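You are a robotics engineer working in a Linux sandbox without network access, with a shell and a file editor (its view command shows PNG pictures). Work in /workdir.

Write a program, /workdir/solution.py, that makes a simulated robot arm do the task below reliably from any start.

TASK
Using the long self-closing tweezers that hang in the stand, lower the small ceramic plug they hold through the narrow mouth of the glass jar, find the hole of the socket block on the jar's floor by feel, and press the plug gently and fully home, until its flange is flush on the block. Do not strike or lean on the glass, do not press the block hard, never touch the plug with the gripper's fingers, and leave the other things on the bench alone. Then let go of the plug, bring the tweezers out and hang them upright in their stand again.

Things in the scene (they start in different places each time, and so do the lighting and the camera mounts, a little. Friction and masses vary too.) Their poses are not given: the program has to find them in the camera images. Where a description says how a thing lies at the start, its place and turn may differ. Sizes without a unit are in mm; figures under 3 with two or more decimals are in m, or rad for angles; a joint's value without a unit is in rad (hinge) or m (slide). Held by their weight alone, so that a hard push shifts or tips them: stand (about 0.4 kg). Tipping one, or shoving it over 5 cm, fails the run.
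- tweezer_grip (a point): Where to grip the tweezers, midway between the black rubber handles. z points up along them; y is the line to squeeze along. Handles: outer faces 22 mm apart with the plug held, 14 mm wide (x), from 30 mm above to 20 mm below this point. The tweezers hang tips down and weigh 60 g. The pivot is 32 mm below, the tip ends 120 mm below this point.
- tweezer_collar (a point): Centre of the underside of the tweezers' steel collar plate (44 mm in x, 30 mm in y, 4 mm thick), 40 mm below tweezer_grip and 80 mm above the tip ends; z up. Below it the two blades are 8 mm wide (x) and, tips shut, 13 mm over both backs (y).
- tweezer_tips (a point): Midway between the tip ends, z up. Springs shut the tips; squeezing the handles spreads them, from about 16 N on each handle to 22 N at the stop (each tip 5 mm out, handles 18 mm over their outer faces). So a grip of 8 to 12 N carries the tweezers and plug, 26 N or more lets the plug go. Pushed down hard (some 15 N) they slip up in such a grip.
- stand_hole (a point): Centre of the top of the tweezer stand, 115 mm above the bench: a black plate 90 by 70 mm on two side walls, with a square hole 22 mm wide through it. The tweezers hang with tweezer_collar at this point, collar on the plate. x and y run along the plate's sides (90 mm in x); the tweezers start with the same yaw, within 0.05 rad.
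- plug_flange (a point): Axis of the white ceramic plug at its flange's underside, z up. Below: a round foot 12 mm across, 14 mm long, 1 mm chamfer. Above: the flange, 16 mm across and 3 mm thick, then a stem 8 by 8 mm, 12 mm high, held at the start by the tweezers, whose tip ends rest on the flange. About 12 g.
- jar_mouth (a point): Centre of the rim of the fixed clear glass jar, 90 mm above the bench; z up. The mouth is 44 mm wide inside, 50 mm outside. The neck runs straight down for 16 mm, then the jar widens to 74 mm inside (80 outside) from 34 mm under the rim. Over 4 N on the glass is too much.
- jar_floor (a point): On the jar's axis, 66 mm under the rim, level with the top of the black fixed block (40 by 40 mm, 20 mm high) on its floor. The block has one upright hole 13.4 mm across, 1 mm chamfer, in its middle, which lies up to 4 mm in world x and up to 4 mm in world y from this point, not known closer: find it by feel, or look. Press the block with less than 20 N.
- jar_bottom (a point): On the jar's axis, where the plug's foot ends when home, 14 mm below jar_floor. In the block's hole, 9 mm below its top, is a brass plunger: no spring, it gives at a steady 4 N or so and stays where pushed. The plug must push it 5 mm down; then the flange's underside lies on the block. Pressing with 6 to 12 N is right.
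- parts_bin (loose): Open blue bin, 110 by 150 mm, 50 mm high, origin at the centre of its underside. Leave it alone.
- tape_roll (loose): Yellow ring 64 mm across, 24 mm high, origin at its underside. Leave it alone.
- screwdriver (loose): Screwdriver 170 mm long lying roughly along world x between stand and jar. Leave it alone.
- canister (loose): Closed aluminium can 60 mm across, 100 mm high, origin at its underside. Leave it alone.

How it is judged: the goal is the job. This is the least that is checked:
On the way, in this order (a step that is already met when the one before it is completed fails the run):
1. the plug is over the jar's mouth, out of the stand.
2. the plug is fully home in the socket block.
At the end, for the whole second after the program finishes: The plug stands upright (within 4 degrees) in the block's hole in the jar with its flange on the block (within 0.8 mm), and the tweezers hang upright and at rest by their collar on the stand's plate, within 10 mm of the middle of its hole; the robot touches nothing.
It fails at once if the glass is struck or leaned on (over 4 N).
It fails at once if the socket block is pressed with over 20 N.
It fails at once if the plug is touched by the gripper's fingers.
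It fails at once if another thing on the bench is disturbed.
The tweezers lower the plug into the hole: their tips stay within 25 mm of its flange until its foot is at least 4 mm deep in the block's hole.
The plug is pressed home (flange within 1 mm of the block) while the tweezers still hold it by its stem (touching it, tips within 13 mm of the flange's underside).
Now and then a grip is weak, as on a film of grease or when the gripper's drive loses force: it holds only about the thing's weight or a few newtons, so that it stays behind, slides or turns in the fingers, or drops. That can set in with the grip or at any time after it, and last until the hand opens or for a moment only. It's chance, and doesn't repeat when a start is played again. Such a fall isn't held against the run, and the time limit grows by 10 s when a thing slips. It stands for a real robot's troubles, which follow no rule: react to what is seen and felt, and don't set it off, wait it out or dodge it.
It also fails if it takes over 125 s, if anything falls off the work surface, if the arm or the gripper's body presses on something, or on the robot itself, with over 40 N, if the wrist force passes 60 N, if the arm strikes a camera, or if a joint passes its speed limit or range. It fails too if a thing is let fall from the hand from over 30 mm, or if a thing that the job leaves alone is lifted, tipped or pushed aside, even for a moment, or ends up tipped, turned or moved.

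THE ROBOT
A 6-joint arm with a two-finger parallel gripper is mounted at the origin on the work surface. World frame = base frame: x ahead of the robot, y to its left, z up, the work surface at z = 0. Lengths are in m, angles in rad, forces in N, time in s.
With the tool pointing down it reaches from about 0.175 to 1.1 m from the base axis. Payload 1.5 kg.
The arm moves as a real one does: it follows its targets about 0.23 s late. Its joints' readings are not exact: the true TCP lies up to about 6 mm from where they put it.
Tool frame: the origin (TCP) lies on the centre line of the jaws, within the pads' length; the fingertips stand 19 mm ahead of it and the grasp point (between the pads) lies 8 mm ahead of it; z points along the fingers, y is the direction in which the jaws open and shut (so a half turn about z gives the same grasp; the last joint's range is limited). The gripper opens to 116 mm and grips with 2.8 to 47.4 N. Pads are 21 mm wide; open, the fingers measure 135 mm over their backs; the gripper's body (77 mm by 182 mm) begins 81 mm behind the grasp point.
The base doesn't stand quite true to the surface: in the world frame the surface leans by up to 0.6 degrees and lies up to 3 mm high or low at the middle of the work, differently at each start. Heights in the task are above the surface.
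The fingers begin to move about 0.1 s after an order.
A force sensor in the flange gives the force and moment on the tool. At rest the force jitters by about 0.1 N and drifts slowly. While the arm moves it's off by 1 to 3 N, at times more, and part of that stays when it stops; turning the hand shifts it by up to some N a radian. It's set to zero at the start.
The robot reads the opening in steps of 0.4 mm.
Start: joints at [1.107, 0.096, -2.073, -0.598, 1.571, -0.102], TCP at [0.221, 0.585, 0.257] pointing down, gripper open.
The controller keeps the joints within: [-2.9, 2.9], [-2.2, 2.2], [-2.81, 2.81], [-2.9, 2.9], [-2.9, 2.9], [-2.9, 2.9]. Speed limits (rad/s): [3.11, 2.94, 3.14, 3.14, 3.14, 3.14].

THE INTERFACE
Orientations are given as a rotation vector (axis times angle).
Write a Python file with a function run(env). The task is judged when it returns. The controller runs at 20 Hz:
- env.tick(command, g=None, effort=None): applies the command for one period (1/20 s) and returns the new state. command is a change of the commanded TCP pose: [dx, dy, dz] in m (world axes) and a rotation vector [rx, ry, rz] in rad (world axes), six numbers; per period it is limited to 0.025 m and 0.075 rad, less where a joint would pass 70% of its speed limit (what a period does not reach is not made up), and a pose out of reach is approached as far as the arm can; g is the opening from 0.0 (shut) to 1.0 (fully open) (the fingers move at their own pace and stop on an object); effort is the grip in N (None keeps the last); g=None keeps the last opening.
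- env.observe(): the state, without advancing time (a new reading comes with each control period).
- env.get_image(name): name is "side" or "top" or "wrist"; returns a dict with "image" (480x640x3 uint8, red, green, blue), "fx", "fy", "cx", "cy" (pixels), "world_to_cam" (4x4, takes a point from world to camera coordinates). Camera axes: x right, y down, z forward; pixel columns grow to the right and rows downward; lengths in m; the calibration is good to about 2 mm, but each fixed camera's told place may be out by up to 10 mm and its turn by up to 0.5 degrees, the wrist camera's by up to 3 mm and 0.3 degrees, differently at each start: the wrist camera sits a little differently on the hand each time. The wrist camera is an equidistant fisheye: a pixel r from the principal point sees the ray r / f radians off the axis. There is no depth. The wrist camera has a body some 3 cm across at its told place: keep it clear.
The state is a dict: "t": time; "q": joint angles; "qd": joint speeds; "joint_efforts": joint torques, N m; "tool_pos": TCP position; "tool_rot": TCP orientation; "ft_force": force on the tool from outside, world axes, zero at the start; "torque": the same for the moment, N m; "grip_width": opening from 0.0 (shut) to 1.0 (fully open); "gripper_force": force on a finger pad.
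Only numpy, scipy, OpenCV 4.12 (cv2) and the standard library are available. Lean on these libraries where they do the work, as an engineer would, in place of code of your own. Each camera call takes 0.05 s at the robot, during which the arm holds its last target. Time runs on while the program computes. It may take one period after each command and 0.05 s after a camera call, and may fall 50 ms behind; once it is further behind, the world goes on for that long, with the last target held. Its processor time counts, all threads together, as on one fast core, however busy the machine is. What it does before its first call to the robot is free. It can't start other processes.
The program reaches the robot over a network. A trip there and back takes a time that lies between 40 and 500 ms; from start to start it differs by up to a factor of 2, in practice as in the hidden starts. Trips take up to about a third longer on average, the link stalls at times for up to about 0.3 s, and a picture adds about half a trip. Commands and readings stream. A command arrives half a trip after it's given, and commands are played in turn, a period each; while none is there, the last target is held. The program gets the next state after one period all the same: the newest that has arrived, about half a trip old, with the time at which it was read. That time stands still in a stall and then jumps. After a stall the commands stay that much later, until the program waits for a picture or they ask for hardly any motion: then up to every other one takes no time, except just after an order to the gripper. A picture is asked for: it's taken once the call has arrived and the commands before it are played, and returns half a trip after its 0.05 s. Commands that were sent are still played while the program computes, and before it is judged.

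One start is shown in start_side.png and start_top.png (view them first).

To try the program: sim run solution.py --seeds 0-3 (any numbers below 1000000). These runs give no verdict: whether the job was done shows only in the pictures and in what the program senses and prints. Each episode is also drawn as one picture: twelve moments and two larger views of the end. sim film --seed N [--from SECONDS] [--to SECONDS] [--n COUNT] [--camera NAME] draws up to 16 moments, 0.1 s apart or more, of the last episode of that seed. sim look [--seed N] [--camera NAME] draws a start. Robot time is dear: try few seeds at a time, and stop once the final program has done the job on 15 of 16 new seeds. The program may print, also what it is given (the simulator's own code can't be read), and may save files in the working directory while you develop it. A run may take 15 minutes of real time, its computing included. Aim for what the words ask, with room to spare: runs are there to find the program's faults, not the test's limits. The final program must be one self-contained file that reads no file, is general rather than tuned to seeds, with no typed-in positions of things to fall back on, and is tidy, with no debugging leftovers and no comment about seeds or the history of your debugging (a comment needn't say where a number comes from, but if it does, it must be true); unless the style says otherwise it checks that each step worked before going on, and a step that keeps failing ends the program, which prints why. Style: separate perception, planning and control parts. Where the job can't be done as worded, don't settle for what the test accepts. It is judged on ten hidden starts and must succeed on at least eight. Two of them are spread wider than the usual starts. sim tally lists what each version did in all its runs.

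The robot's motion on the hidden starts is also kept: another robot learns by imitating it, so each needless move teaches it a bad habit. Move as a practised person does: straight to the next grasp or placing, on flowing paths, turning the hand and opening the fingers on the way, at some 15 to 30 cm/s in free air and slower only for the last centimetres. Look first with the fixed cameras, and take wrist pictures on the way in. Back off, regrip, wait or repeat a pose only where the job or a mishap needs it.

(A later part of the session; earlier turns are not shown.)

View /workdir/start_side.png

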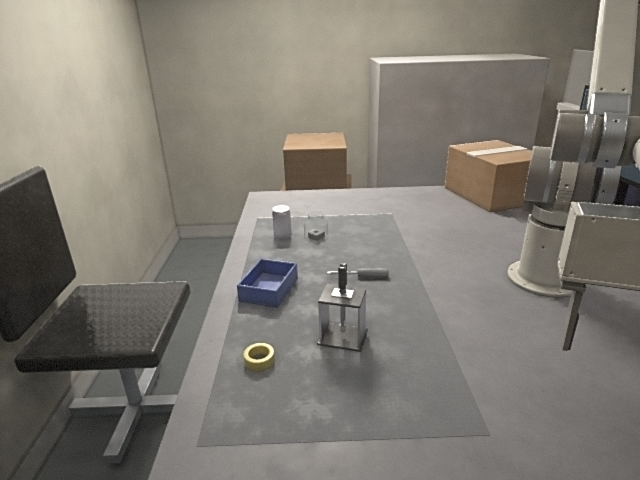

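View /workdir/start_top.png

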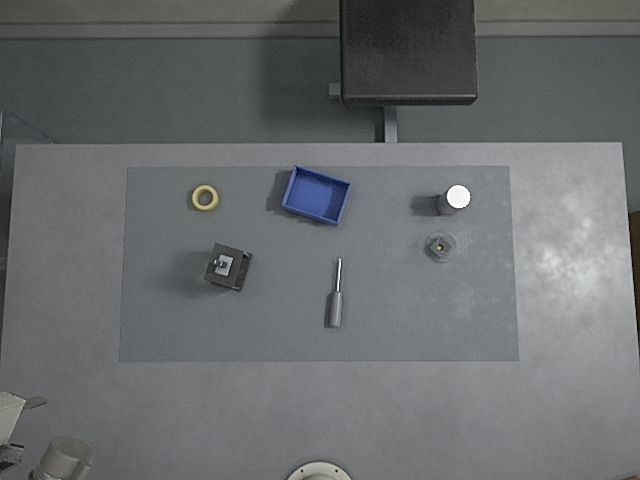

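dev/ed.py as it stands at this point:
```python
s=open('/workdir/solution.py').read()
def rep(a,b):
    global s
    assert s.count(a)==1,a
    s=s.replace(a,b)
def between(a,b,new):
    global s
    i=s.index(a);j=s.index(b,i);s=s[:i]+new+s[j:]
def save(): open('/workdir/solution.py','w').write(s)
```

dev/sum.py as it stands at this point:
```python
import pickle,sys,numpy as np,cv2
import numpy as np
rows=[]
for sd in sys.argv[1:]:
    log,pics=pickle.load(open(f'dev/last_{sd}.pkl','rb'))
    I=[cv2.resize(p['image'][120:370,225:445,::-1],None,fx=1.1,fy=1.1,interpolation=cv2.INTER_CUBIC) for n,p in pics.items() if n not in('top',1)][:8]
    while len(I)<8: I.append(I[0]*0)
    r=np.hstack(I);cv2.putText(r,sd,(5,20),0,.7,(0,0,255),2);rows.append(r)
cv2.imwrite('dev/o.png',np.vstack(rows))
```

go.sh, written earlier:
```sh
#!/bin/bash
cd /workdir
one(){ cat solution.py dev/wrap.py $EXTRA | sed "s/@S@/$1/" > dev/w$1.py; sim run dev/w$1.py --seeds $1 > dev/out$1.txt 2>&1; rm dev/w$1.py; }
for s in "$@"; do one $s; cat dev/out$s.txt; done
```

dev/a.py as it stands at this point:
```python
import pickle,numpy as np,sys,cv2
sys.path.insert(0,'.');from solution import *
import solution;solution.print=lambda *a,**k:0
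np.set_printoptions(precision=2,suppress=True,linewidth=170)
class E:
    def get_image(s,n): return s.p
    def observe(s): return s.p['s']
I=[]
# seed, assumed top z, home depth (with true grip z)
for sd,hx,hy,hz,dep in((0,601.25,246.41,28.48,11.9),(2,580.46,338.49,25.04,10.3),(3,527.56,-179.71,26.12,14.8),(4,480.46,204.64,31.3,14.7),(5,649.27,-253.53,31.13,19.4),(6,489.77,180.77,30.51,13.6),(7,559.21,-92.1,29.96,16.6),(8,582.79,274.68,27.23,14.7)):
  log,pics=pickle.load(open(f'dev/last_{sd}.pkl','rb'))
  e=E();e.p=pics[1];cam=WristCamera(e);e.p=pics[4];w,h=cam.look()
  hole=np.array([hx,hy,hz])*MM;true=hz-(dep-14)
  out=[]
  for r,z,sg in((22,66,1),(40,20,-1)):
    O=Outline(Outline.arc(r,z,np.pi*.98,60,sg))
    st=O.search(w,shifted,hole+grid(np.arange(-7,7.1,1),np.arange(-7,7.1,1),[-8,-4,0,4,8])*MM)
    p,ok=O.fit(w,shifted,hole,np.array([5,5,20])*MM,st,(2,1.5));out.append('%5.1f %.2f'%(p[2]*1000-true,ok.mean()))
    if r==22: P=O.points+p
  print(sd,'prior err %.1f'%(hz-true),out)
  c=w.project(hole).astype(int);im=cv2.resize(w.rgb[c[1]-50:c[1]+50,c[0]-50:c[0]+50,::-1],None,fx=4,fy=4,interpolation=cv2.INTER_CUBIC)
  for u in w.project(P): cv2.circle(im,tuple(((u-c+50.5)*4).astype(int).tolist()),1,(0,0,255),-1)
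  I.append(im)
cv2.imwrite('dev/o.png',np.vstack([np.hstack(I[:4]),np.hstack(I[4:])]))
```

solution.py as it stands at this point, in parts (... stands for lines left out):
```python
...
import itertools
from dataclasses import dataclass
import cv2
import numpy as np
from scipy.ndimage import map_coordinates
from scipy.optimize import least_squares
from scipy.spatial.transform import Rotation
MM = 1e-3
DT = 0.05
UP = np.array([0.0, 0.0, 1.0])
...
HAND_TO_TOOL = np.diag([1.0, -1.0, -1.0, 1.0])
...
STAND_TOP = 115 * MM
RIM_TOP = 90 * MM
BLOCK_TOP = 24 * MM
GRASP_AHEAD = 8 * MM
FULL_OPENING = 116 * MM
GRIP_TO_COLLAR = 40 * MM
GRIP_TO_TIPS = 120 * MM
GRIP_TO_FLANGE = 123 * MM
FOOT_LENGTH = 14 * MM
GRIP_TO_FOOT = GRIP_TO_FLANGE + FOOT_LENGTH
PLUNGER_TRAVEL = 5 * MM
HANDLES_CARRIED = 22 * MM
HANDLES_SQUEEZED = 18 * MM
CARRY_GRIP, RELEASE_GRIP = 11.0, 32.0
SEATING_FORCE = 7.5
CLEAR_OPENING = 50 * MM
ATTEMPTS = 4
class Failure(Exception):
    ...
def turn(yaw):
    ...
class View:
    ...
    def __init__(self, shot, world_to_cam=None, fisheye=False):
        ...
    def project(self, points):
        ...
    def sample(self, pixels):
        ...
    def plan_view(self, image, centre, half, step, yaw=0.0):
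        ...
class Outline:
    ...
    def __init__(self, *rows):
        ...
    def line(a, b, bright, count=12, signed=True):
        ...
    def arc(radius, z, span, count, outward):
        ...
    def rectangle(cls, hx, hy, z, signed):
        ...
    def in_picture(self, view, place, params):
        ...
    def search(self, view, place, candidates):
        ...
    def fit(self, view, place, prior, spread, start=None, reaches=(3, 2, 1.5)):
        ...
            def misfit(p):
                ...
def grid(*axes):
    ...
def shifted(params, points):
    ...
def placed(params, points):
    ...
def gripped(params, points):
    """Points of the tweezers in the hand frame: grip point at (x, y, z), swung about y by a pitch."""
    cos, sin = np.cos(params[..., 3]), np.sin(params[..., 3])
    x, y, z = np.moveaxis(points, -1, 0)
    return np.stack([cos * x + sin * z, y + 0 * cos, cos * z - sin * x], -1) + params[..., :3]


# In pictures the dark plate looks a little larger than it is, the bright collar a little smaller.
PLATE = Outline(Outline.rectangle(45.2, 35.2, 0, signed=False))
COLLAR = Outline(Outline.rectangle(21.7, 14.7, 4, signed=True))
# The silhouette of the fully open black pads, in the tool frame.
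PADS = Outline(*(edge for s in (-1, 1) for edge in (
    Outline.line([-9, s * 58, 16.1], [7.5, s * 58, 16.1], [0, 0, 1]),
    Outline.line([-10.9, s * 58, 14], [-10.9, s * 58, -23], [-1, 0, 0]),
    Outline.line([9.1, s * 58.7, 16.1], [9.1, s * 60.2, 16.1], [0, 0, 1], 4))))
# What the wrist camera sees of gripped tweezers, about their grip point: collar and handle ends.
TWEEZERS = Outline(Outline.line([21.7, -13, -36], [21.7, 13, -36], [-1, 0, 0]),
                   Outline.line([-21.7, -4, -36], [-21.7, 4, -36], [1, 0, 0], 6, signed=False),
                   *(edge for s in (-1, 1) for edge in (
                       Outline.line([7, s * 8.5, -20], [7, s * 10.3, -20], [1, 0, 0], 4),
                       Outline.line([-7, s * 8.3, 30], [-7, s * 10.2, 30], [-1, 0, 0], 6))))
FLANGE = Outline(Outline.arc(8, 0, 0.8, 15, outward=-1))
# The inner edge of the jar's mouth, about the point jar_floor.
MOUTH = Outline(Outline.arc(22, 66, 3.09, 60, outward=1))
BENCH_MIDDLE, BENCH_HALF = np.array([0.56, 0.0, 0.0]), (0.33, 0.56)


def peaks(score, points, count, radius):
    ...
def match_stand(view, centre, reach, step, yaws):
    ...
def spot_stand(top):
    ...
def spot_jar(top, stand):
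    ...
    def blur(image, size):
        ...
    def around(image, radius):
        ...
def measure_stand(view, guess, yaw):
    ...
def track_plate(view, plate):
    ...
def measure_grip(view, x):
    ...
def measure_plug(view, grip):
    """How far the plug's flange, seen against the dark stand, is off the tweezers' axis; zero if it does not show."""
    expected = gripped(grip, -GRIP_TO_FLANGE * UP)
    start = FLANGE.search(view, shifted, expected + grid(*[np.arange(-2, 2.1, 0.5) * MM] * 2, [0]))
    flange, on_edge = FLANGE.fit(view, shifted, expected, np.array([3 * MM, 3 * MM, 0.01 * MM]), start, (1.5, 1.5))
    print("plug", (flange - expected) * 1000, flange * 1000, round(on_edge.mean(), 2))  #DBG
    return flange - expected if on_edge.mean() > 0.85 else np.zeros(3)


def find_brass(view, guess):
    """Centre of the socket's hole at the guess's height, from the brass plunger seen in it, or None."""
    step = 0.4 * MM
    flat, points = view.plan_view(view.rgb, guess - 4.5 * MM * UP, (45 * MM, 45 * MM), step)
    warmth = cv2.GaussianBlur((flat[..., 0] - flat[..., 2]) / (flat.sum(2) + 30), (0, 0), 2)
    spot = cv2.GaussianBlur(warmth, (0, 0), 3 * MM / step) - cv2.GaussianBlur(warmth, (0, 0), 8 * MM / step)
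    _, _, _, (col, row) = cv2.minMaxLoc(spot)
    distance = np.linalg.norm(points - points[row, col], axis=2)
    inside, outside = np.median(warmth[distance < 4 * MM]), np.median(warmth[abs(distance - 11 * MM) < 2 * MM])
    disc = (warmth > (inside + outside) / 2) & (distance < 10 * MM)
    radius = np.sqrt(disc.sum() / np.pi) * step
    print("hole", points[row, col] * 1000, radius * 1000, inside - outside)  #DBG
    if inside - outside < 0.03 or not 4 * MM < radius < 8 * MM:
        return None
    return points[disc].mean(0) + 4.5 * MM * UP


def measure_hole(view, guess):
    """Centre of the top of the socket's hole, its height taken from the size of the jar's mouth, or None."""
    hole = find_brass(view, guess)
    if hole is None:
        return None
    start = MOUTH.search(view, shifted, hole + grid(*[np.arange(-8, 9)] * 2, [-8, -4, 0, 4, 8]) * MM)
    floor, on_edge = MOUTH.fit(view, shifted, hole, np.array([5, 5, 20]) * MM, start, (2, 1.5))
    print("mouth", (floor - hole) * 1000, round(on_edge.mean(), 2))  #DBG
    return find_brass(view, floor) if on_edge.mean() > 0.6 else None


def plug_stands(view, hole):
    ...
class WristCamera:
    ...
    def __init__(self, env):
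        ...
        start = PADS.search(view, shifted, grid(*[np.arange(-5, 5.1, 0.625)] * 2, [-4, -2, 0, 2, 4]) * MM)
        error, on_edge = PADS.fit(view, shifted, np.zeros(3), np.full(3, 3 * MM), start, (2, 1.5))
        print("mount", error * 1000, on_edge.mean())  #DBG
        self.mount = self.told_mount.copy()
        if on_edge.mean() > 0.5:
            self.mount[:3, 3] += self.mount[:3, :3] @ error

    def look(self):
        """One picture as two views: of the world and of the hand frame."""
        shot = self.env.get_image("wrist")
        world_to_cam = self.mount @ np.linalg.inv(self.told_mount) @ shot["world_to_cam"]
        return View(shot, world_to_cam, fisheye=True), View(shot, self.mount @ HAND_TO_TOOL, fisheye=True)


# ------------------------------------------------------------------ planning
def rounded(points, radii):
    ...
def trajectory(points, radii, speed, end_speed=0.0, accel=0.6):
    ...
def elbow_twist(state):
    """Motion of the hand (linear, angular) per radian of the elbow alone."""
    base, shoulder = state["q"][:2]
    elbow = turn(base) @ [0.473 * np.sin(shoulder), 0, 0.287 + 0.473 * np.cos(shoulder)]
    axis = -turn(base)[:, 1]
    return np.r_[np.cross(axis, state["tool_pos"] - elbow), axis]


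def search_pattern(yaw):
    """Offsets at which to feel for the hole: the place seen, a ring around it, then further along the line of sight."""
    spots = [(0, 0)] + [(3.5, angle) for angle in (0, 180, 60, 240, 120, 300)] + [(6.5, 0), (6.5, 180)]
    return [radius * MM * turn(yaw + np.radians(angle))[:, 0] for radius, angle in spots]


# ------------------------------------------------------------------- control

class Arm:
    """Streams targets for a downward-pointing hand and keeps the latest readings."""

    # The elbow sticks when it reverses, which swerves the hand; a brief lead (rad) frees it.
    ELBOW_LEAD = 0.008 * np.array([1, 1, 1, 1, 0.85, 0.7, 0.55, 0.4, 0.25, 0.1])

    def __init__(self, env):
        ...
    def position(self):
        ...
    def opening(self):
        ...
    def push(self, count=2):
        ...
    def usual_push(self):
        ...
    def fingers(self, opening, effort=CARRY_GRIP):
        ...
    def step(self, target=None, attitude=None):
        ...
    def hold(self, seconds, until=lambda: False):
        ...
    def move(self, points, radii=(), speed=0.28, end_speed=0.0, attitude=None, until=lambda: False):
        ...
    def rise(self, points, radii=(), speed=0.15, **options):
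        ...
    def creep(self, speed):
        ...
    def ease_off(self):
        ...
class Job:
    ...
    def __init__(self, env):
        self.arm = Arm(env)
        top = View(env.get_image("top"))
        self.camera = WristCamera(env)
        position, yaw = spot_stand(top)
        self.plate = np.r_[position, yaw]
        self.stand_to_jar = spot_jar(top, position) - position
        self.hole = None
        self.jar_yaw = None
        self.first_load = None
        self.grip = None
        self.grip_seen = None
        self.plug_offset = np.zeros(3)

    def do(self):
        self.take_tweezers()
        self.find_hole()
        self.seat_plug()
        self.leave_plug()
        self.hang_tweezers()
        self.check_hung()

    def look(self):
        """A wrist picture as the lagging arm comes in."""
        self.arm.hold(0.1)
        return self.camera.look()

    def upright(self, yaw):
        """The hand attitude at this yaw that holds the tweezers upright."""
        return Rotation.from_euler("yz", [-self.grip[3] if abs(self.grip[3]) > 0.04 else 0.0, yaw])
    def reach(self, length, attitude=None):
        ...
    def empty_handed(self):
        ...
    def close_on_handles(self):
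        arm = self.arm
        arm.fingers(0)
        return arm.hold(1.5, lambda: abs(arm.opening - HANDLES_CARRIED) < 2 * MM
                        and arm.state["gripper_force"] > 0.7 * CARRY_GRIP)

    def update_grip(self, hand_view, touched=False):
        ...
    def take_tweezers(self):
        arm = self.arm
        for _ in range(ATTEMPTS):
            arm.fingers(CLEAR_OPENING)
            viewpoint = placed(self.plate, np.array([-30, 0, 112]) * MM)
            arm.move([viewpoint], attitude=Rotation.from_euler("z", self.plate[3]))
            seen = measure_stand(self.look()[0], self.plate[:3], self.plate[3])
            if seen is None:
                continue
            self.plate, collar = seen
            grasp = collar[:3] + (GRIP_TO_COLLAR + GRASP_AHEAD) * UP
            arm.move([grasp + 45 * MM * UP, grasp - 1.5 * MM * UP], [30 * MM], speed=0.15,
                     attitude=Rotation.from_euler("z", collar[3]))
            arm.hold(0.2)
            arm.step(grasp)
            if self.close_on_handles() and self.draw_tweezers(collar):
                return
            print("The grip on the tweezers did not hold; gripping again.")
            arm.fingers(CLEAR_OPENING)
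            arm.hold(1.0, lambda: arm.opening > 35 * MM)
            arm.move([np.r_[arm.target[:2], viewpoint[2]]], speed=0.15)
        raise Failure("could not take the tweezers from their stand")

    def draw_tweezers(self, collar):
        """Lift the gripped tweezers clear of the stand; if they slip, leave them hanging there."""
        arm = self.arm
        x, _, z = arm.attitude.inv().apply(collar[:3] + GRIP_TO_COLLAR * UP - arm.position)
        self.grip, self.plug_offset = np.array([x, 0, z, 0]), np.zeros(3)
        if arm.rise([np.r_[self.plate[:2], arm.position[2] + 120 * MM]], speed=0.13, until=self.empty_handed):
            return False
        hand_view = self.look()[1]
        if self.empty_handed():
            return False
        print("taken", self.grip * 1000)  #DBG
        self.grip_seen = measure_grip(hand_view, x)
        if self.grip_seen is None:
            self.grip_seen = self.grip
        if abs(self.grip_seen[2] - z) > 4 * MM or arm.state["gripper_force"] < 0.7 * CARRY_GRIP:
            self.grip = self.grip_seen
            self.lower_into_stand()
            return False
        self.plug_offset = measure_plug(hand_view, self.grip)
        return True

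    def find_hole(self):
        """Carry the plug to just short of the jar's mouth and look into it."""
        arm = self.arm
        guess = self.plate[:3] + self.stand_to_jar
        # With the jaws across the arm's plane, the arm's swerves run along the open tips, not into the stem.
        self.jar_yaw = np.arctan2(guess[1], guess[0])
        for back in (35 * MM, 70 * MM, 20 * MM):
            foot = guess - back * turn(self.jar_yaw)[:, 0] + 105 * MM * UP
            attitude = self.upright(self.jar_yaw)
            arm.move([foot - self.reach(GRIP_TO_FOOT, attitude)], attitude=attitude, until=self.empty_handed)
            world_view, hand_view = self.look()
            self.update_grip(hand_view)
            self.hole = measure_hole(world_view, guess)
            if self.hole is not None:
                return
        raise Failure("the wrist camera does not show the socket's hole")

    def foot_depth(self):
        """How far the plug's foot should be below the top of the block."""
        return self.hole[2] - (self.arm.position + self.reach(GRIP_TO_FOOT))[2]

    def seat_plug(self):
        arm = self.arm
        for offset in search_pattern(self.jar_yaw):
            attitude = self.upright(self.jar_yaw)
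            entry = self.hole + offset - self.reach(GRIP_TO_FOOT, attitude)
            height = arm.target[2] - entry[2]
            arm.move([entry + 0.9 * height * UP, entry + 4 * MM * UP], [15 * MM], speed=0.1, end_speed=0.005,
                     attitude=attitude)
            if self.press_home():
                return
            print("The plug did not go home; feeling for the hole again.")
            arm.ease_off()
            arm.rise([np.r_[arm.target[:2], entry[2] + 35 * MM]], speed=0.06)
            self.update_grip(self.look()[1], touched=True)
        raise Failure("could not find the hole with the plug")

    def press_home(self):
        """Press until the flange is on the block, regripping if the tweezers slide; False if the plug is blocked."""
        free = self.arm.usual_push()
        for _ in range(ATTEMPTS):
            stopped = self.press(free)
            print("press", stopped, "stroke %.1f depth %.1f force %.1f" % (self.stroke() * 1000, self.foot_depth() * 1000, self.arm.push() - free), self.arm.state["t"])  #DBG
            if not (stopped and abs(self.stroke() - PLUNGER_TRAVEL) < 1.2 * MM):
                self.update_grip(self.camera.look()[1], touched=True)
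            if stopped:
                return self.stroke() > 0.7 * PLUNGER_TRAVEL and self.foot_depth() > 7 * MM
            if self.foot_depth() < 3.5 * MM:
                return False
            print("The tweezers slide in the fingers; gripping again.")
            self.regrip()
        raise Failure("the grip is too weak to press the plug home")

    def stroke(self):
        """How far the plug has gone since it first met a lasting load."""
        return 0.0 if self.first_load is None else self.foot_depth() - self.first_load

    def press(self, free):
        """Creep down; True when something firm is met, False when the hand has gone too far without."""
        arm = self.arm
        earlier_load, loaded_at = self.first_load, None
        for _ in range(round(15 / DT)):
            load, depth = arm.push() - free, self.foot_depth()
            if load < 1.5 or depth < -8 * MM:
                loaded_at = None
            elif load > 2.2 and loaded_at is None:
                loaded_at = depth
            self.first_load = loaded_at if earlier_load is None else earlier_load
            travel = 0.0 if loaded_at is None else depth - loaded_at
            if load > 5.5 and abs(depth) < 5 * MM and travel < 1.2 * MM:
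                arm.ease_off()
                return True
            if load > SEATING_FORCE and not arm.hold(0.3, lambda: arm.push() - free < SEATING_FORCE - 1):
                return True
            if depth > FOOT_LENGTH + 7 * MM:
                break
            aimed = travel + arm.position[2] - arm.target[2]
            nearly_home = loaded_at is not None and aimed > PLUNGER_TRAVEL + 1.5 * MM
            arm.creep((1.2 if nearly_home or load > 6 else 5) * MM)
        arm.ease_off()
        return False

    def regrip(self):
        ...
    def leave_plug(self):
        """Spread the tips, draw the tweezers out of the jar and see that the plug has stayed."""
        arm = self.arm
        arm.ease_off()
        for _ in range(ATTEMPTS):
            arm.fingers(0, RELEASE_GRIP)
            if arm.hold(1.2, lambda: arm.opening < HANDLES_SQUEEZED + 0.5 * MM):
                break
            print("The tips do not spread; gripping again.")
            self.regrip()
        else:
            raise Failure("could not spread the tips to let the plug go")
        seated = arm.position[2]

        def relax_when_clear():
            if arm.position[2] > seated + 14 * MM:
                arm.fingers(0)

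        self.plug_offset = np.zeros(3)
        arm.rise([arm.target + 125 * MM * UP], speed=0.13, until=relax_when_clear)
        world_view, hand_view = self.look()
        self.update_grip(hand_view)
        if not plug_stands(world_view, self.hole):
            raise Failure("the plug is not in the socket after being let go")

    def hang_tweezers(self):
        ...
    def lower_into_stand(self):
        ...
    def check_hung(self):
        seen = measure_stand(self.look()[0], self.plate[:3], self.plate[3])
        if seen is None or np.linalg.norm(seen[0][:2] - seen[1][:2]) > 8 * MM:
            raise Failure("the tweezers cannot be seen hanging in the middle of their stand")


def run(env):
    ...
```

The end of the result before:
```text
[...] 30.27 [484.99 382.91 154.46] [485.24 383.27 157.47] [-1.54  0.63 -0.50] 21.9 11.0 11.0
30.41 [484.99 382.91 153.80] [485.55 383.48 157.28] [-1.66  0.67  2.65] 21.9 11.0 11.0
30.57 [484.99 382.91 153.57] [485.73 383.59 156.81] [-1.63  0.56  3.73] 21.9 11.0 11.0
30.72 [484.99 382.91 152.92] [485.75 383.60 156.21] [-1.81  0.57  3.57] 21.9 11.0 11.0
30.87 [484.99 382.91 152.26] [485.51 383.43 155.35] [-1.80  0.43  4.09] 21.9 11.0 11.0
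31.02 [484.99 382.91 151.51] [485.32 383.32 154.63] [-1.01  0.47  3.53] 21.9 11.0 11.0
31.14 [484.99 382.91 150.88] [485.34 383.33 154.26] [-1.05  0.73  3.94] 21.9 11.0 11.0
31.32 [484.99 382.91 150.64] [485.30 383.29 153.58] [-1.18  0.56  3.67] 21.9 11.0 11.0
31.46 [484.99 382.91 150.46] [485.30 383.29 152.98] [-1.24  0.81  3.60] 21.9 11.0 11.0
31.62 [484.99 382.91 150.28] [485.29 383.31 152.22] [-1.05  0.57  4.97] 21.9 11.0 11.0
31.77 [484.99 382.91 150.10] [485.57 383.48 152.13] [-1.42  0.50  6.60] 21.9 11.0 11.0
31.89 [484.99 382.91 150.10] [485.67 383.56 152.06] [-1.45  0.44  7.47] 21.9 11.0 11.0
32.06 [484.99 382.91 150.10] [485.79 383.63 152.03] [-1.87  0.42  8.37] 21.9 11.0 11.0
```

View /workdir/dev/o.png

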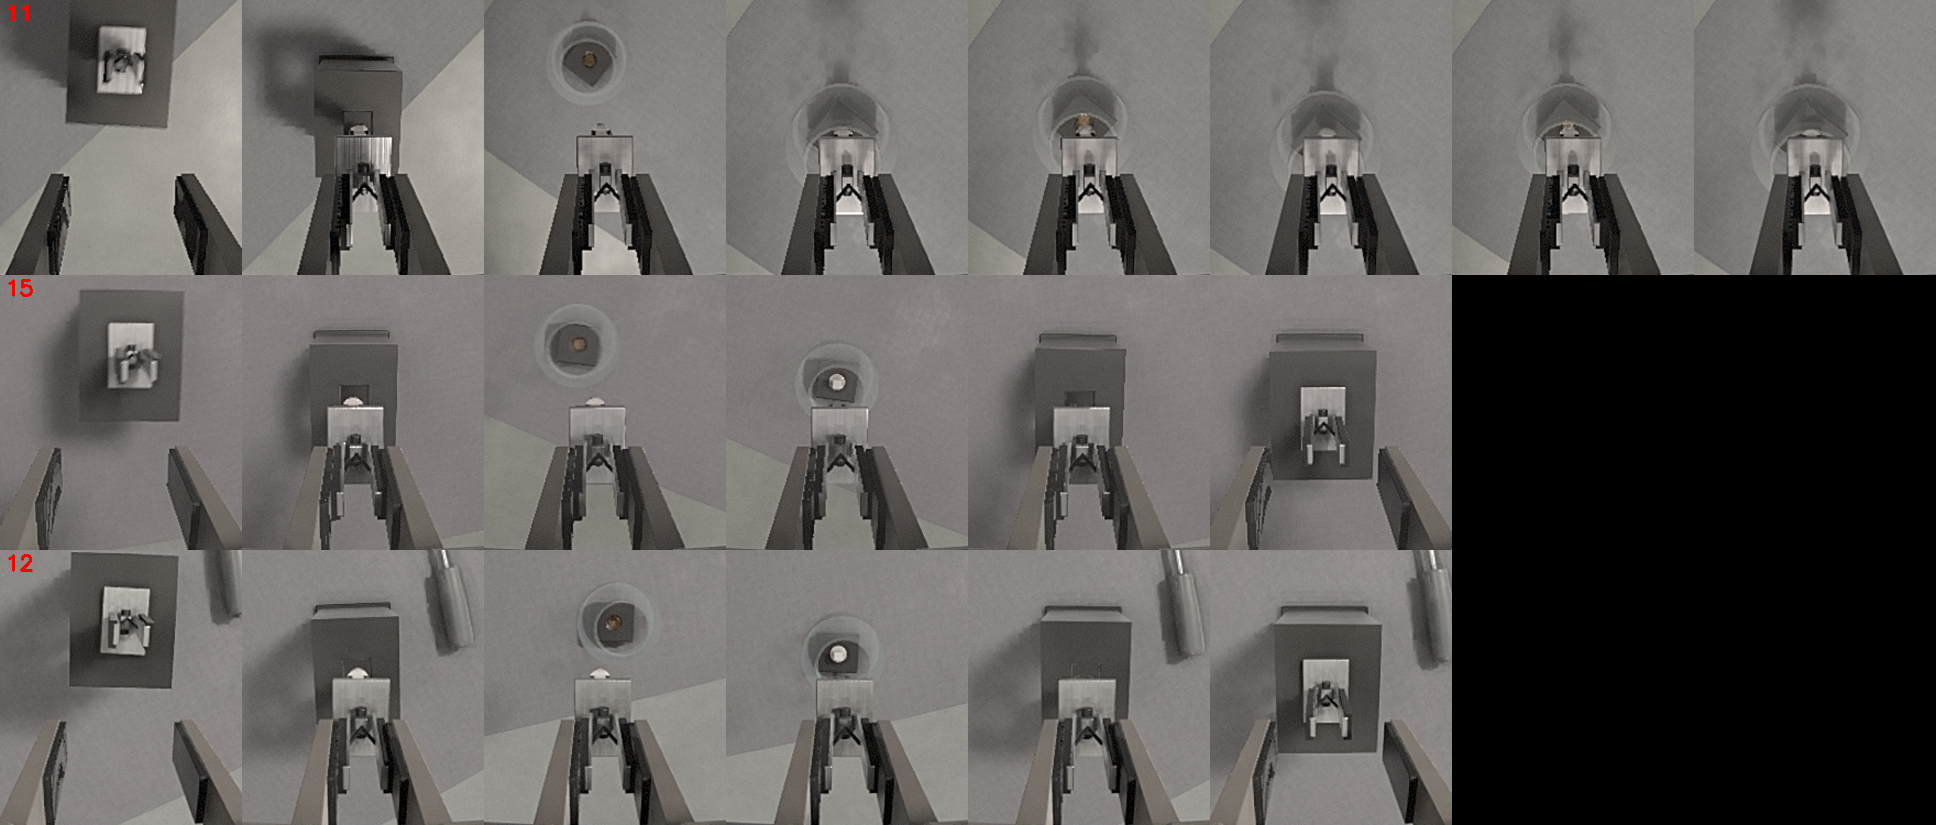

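```bash
cd /workdir; cat > dev/a.py <<'E'
import pickle,numpy as np,sys,cv2,re
sys.path.insert(0,'.');from solution import *
import solution;solution.print=lambda *a,**k:0
np.set_printoptions(precision=2,suppress=True,linewidth=170,floatmode='fixed')
class E:
    def get_image(s,n): return s.p
    def observe(s): return s.p['s']
for sd in map(int,sys.argv[1:]):
  log,pics=pickle.load(open(f'dev/last_{sd}.pkl','rb'));txt=open(f'dev/out{sd}.txt').read()
  tp=float(re.search(r'press .* ([\d.]+)\n',txt)[1]);i=[k for k,s in enumerate(log) if s['t']<=tp][-1];z=log[i]['tool_pos'][2]
  j=[k for k in range(i) if log[k]['t']>pics[4]['s']['t']]
  seg=lambda a,b:[log[k] for k in j if a<(log[k]['tool_pos'][2]-z)*1000<b]
  if sd==11: z-=.014
  A=seg(14.5,18);s=A[-1];R=Rotation.from_rotvec(s['tool_rot']);yaw=np.arctan2(*R.apply([1,0,0])[1::-1]);T=turn(yaw).T
  F=lambda S:T@np.mean([s['ft_force'] for s in S],0)
  e=E();e.p=pics[1];cam=WristCamera(e);e.p=pics[4];w,h=cam.look()
  g=np.array([float(x) for x in re.findall(r'hole \[(.*?)\]',txt)[-1].split()])*MM+4.5*MM*UP;hole=find_brass(w,g)
  e.p=pics[5];w2,_=cam.look()
  O=Outline(Outline.arc(8,3,3.0,30,-1));p,ok=O.fit(w2,shifted,hole,np.array([3,3,.01])*MM,reaches=(3,2,1.5))
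  hp=lambda w:np.linalg.inv(w.pose)@cam.mount
  print(sd,'pos',(T@(s['tool_pos']-s['cmd']))[:2]*1000,'tilt',(T@R.apply([0,0,145]))[:2],'F',F(seg(6,12.5) or A)-F(A),'exit',(T@(p-hole))[:2]*1000,ok.mean().round(1),
    'lag at stand/jar %.0f %.0f'%tuple(1000*np.linalg.norm(hp(v)[:3,3]-[s for s in log if s['t']<=pics[k]['s']['t']-.06][-1]['cmd']) for k,v in((2,(setattr(e,'p',pics[2]),cam.look()[0])[1]),(4,w))))
E
python3 dev/a.py 3 4 5 7 8 6 9 10 11 12 13 14 15
```

```text
3 pos [0.09 0.47] tilt [ 0.24 -0.02] F [-0.14 -0.06  0.16] exit [0.10 0.47] 0.9 lag at stand/jar 8 15
4 pos [0.34 0.26] tilt [ 0.23 -0.03] F [-0.30  0.16  0.09] exit [0.37 1.07] 1.0 lag at stand/jar 15 8
5 pos [0.06 0.53] tilt [0.23 0.02] F [-0.37 -0.09  0.04] exit [1.39 0.81] 1.0 lag at stand/jar 10 10
7 pos [0.12 0.44] tilt [ 0.22 -0.03] F [-0.03 -0.42 -0.20] exit [-0.00  0.29] 1.0 lag at stand/jar 13 10
8 pos [0.37 0.25] tilt [ 0.23 -0.03] F [-0.02 -0.03  0.05] exit [ 0.04 -0.45] 1.0 lag at stand/jar 16 10
6 pos [0.32 0.29] tilt [ 0.22 -0.03] F [ 0.11 -0.08 -0.03] exit [0.10 0.92] 1.0 lag at stand/jar 11 13
9 pos [0.01 0.47] tilt [ 0.21 -0.01] F [-0.10  0.40  0.15] exit [-0.40 -0.29] 1.0 lag at stand/jar 10 9
10 pos [0.26 0.27] tilt [ 0.22 -0.07] F [-0.00 -0.11 -0.16] exit [0.27 0.77] 1.0 lag at stand/jar 15 10
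11 pos [0.41 0.16] tilt [ 0.22 -0.03] F [0.00 0.00 0.00] exit [ 0.06 -0.24] 0.3 lag at stand/jar 19 10
12 pos [0.11 0.31] tilt [ 0.23 -0.03] F [-0.04 -0.00 -0.23] exit [0.19 1.09] 1.0 lag at stand/jar 15 15
13 pos [0.01 0.46] tilt [ 0.22 -0.02] F [-0.00 -0.01  0.14] exit [-0.20  0.56] 1.0 lag at stand/jar 14 15
14 pos [0.07 0.47] tilt [ 0.23 -0.03] F [-0.10  0.00  0.23] exit [0.40 0.77] 1.0 lag at stand/jar 12 8
15 pos [0.36 0.25] tilt [ 0.24 -0.04] F [ 0.03 -0.51  0.07] exit [-0.20 -0.41] 1.0 lag at stand/jar 11 12
```

```bash
cd /workdir/dev; python3 - <<'E'
from ed import *
rep('''    def look(self):
        """A wrist picture as the lagging arm comes in."""
        self.arm.hold(0.1)''','''    def look(self, lag=0.1):
        """A wrist picture as the lagging arm comes in; the longer the lag allowed, the sharper."""
        self.arm.hold(lag)''')
rep("seen = measure_stand(self.look()[0], self.plate[:3], self.plate[3])\n            if seen is None:\n                continue","seen = measure_stand(self.look(0.2)[0], self.plate[:3], self.plate[3])\n            if seen is None:\n                continue")
rep("""            world_view, hand_view = self.look()
            self.update_grip(hand_view)
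            self.hole""","""            world_view, hand_view = self.look(0.2)
            self.update_grip(hand_view)
            self.hole""")
rep("Outline.arc(8, 0, 0.8, 15","Outline.arc(8, 1, 0.8, 15")
rep("zero if it does not show","None if it does not show")
rep("if on_edge.mean() > 0.85 else np.zeros(3)","if on_edge.mean() > 0.85 else None")
rep("4 * MM < radius < 8 * MM","4 * MM < radius < 9 * MM")
rep("if on_edge.mean() > 0.6 else None","if on_edge.mean() > 0.6 else hole")
rep('''"""Centre of the top of the socket's hole, its height taken from the size of the jar's mouth, or None."""''','''"""Centre of the top of the socket's hole, or None. The size of the jar's mouth refines its height."""''')
rep("abs(self.grip_seen[2] - z) > 4 * MM","abs(self.grip_seen[2] - z) > 5.5 * MM")
rep("""        self.plug_offset = measure_plug(hand_view, self.grip)
""","""        self.grip[2] = (z + self.grip_seen[2]) / 2
        offset = measure_plug(hand_view, self.grip)
        if offset is not None:
            self.plug_offset = offset
        elif arm.opening > HANDLES_CARRIED + 0.3 * MM:
            raise Failure("the plug is no longer in the tweezers")
""")
rep("""        self.seat_plug()
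        self.leave_plug()
""","""        for _ in range(2):
            self.seat_plug()
            if self.leave_plug():
                break
            print("The plug has not stayed in the socket.")
        else:
            raise Failure("could not leave the plug in the socket")
""")
between("    def seat_plug","    def stroke",'''    def seat_plug(self):
        """Lower the plug where the hole was seen; if it lands on the block instead, feel around."""
        arm = self.arm
        free = arm.usual_push()
        for offset in search_pattern(self.jar_yaw):
            attitude = self.upright(self.jar_yaw)
            entry = self.hole + offset - self.reach(GRIP_TO_FOOT, attitude)
            height = arm.target[2] - entry[2]
            arm.move([entry + 0.9 * height * UP, entry + 4 * MM * UP], [15 * MM], speed=0.1, end_speed=0.005,
                     attitude=attitude, until=lambda: arm.push() - free > 5 or self.empty_handed())
            if self.press_home():
                return
            print("The plug did not go home; feeling for the hole again.")
            arm.ease_off()
            arm.rise([arm.target + (self.foot_depth() + 35 * MM) * UP], speed=0.06)
            self.update_grip(self.look()[1], touched=True)
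        raise Failure("could not find the hole with the plug")

    def press_home(self):
        """Press until the flange is on the block, regripping if the tweezers slide; False if the plug is blocked."""
        free = self.arm.usual_push()
        for _ in range(ATTEMPTS):
            stopped = self.press(free)
            print("press", stopped, "stroke %.1f depth %.1f force %.1f" % (self.stroke() * 1000, self.foot_depth() * 1000, self.arm.push() - free), self.arm.state["t"])  #DBG
            if stopped and abs(self.stroke() - PLUNGER_TRAVEL) < 1.2 * MM and self.foot_depth() > 10 * MM:
                return True
            self.update_grip(self.camera.look()[1], touched=True)
            if stopped:
                return self.foot_depth() > (8 if self.stroke() > 0.7 * PLUNGER_TRAVEL else 11.5) * MM
            print("The tweezers slide in the fingers; gripping again.")
            self.regrip()
        raise Failure("the grip is too weak to press the plug home")

''')
rep("            if depth > FOOT_LENGTH + 7 * MM:","            if depth > FOOT_LENGTH + 6 * MM or self.empty_handed():")
between("def search_pattern","# ------------------------------------------------------------------- control",'''def search_pattern(yaw):
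    """Offsets at which to feel for the hole: the place seen, a ring around it, then further in and out.

    All lie a little towards the base, as the descending arm runs outwards and a load pushes it further.
    """
    spots = [(0, 0)] + [(3.2, angle) for angle in (180, 0, 240, 120, 60, 300)] + [(6, 180), (6, 0)]
    return [turn(yaw) @ (radius * turn(np.radians(angle))[:, 0] - [0.6, 0, 0]) * MM for radius, angle in spots]


''')
rep('''and see that the plug has stayed."""''','''and see whether the plug has stayed."""''')
rep("""        self.plug_offset = np.zeros(3)
        arm.rise([arm.target + 125""","""        arm.rise([arm.target + 125""")
rep("""        self.update_grip(hand_view)
        if not plug_stands(world_view, self.hole):
            raise Failure("the plug is not in the socket after being let go")
""","""        self.update_grip(hand_view, touched=True)
        return plug_stands(world_view, self.hole)
""")
rep("""        arm = self.arm
        attitude = self.upright(self.plate[3])
        over""","""        arm = self.arm
        self.plug_offset = np.zeros(3)
        attitude = self.upright(self.plate[3])
        over""")
save()
E
cat > fault.py <<'E'

_t0=_Env.tick
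_F={'mode':'@MODE@','on':False,'done':False,'n':0,'held':0,'z0':None,'rel':0}
def _tick(s,c,g=None,effort=None):
    F=_F;st=s.log[-1] if s.log else None;m=F['mode'];fake=False
    if st is not None and st['gripper_force']>2: F['held']+=1
    if effort and effort>20: F['rel']+=1
    if F['on'] and g and g>.2: F['on']=False;F['done']=True;print('FAULT off',st['t'])
    if not F['done'] and not F['on']:
        if (m=='behind' and g==0) or (m=='drive' and F['held']==70) or (m=='release' and F['rel']==1) or (m=='reclose' and F['rel']==12) or (m=='slide' and F['held']==60):
            F['on']=True;F['z0']=st['tool_pos'][2];print('FAULT on',st['t'])
    if F['on']:
        F['n']+=1
        if m=='behind':
            if s.cmd[2]<.21: g=23.3/116;fake=True
            if s.cmd[2]<.25 and F['n']>1: g=23.3/116
        elif m=='slide':
            if F['n']<=@N@: g=22.3/116
            else: F['on']=False;F['done']=True
        else: effort=2.8
    r=_t0(s,c,g,effort)
    return dict(r,gripper_force=11.) if fake and r['grip_width']<.21 else r
_Env.tick=_tick
E
cd ..; f(){ sed "s/@MODE@/$1/;s/@N@/$3/" dev/fault.py > dev/fx.py; echo "== $1"; EXTRA=dev/fx.py dev/go.sh $2 | grep -v -e mount -e '1 run' -e printed; }; f behind 16 0; f drive 17 0; f release 18 0; f slide 19 1;  python3 dev/sum.py 16 17 18 19
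```

View /workdir/dev/o.png

```text
== behind
seed 16: ran (41.48 s, 0.32 s of it while the program computed)
  peaks (forces smoothed over 0.04 s; joint_speed as a share of its limit): {'wrist_N': 10.62, 'joint_speed': 0.18}
    stand [ 662.87  197.4   118.48 -254.93] 0.8 [ 663.33  196.16  118.48 -275.71] 0.81
    FAULT on 5.4167
    taken [-0.32  0.   -8.98  0.  ]
    grip [  -0.32   -0.     10.91 -116.86] 0.45
    hung -4.2 force 0.1
    The grip on the tweezers did not hold; gripping again.
    FAULT off 12.8083
    stand [ 663.29  197.29  120.   -255.8 ] 0.78 [ 663.64  196.94  120.   -273.94] 0.88
    taken [-0.54  0.   -9.19  0.  ]
    grip [-0.54  0.   -9.93  5.72] 0.82
    plug [-0.1  -0.93  0.  ] [  -0.64   -0.93 -132.56] 1.0
    grip [-0.54 -0.   -9.91  6.2 ] 0.92
    hole [ 442.53 -191.72   24.5 ] 7.064771061656448 0.09818896
    mouth [-1.92  2.28  1.26] 0.97
    hole [ 442.51 -191.74   25.76] 7.068374617647807 0.09785323
    press True stroke 5.4 depth 13.7 force 9.8 29.425
    grip [-0.54 -0.   -9.85  7.41] 0.95
    stands 2.2804878
    grip [-0.54  0.   -9.91  6.18] 0.76
    plate [-0.34 -0.04 -0.    2.98] 0.77
    hung -0.5 force 3.5
    stand [ 662.9   197.34  118.9  -255.02] 1.0 [ 664.18  197.53  118.9  -268.05] 0.83
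    Done: the plug is home and the tweezers hang in their stand.
seed 16 drawn, picture: /workdir/pics/film_33_16.png
== drive
seed 17: ran (43.42 s, 0.46 s of it while the program computed)
  peaks (forces smoothed over 0.04 s; joint_speed as a share of its limit): {'wrist_N': 9.34, 'joint_speed': 0.21}
    stand [ 578.16 -233.65  116.63  -43.73] 0.97 [ 577.33 -233.84  116.63  -84.81] 0.89
    taken [-0.74  0.   -9.85  0.  ]
    grip [-0.74  0.   -8.9  13.12] 0.89
    plug [-0.4   0.37  0.  ] [  -1.14    0.37 -132.38] 1.0
    FAULT on 11.55
    grip [-0.74  0.   -8.89 16.06] 0.84
    hole [407.66 313.13  21.13] 7.7489339221411795 0.11510666
    mouth [-0.46 -1.24  5.59] 0.9
    hole [407.86 313.17  26.73] 7.659691783707507 0.11523373
    press False stroke 10.5 depth 20.4 force 7.0 24.6333
    grip [-0.74  0.   -2.57 23.47] 0.84
    The tweezers slide in the fingers; gripping again.
    FAULT off 24.6333
    grip [ -0.74   0.   -12.18 -13.35] 1.0
    press True stroke 10.1 depth 20.0 force 9.1 29.0667
    grip [ -0.74  -0.   -11.62  16.67] 1.0
    grip [ -0.74   0.   -11.86   6.65] 0.79
    stands 2.7903225
    grip [ -0.74  -0.   -11.97   3.01] 1.0
    plate [ 0.06  0.19 -0.   -0.5 ] 0.75
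    hung -3.8 force 2.0
    stand [ 578.5  -233.33  117.11  -44.15] 0.92 [ 580.83 -233.39  117.11  -50.17] 0.81
    Done: the plug is home and the tweezers hang in their stand.
seed 17 drawn, picture: /workdir/pics/film_34_17.png
== release
seed 18: ran (31.54 s, 0.46 s of it while the program computed)
  peaks (forces smoothed over 0.04 s; joint_speed as a share of its limit): {'wrist_N': 9.67, 'joint_speed': 0.24}
    stand [ 517.    292.89  118.88 -580.13] 0.78 [ 515.98  292.89  118.88 -542.36] 0.91
    taken [-0.26  0.   -8.87  0.  ]
    grip [-0.26  0.   -6.7   7.55] 0.84
    plug [ 0.69  0.19 -0.  ] [   0.43    0.19 -130.78] 0.87
    grip [-0.26  0.   -6.53 12.33] 0.84
    hole [ 410.93 -277.18   23.38] 7.326648565751906 0.11496803
    mouth [-2.83 -0.75  0.33] 1.0
    hole [ 410.85 -277.18   23.71] 7.3301233814871 0.11504823
    press True stroke 5.3 depth 15.3 force 9.6 17.0
    FAULT on 17.0583
    The tips do not spread; gripping again.
    FAULT off 18.2333
    grip [-0.26 -0.   -8.99  0.42] 1.0
    grip [-0.26  0.   -8.8  -1.1 ] 1.0
    stands 2.0595238
    grip [ -0.26   0.    -9.19 -11.12] 0.89
    plate [ 0.14  0.18 -0.    6.39] 0.58
    hung -1.4 force 3.0
    stand [ 516.95  293.13  119.72 -576.41] 0.92 [ 518.53  293.87  119.72 -575.96] 0.84
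    Done: the plug is home and the tweezers hang in their stand.
seed 18 drawn, picture: /workdir/pics/film_35_18.png
== slide
seed 19: ran (28.84 s, 0.21 s of it while the program computed)
  peaks (forces smoothed over 0.04 s; joint_speed as a share of its limit): {'wrist_N': 9.58, 'joint_speed': 0.27}
    stand [ 596.08  240.95  117.78 -816.78] 0.98 [ 597.27  240.74  117.78 -828.35] 0.81
    taken [ 0.04  0.   -9.03  0.  ]
    grip [ 0.04  0.   -6.14 -4.28] 0.66
    plug [-0.29 -0.2   0.  ] [  -0.25   -0.2  -130.59] 1.0
    FAULT on 9.225
    grip [ 0.04 -0.   -5.21 18.32] 0.79
    hole [ 607.75 -178.74   22.28] 7.495020261061032 0.11349326
    mouth [-0.29  0.6  -2.61] 0.82
    hole [ 607.6  -178.54   19.68] 7.545811582630226 0.11293524
    press True stroke 5.3 depth 12.5 force 9.0 17.7417
    grip [ 0.04  0.   -5.05 20.95] 0.84
    stands 2.6617646
    grip [ 0.04  0.   -5.32 13.56] 0.82
    plate [-0.27  0.61 -0.   -4.68] 0.7
    hung 1.4 force 2.1
    stand [ 595.61  241.59  118.68 -814.51] 1.0 [ 596.7   243.02  118.68 -818.93] 0.86
    Done: the plug is home and the tweezers hang in their stand.
seed 19 drawn, picture: /workdir/pics/film_36_19.png
```

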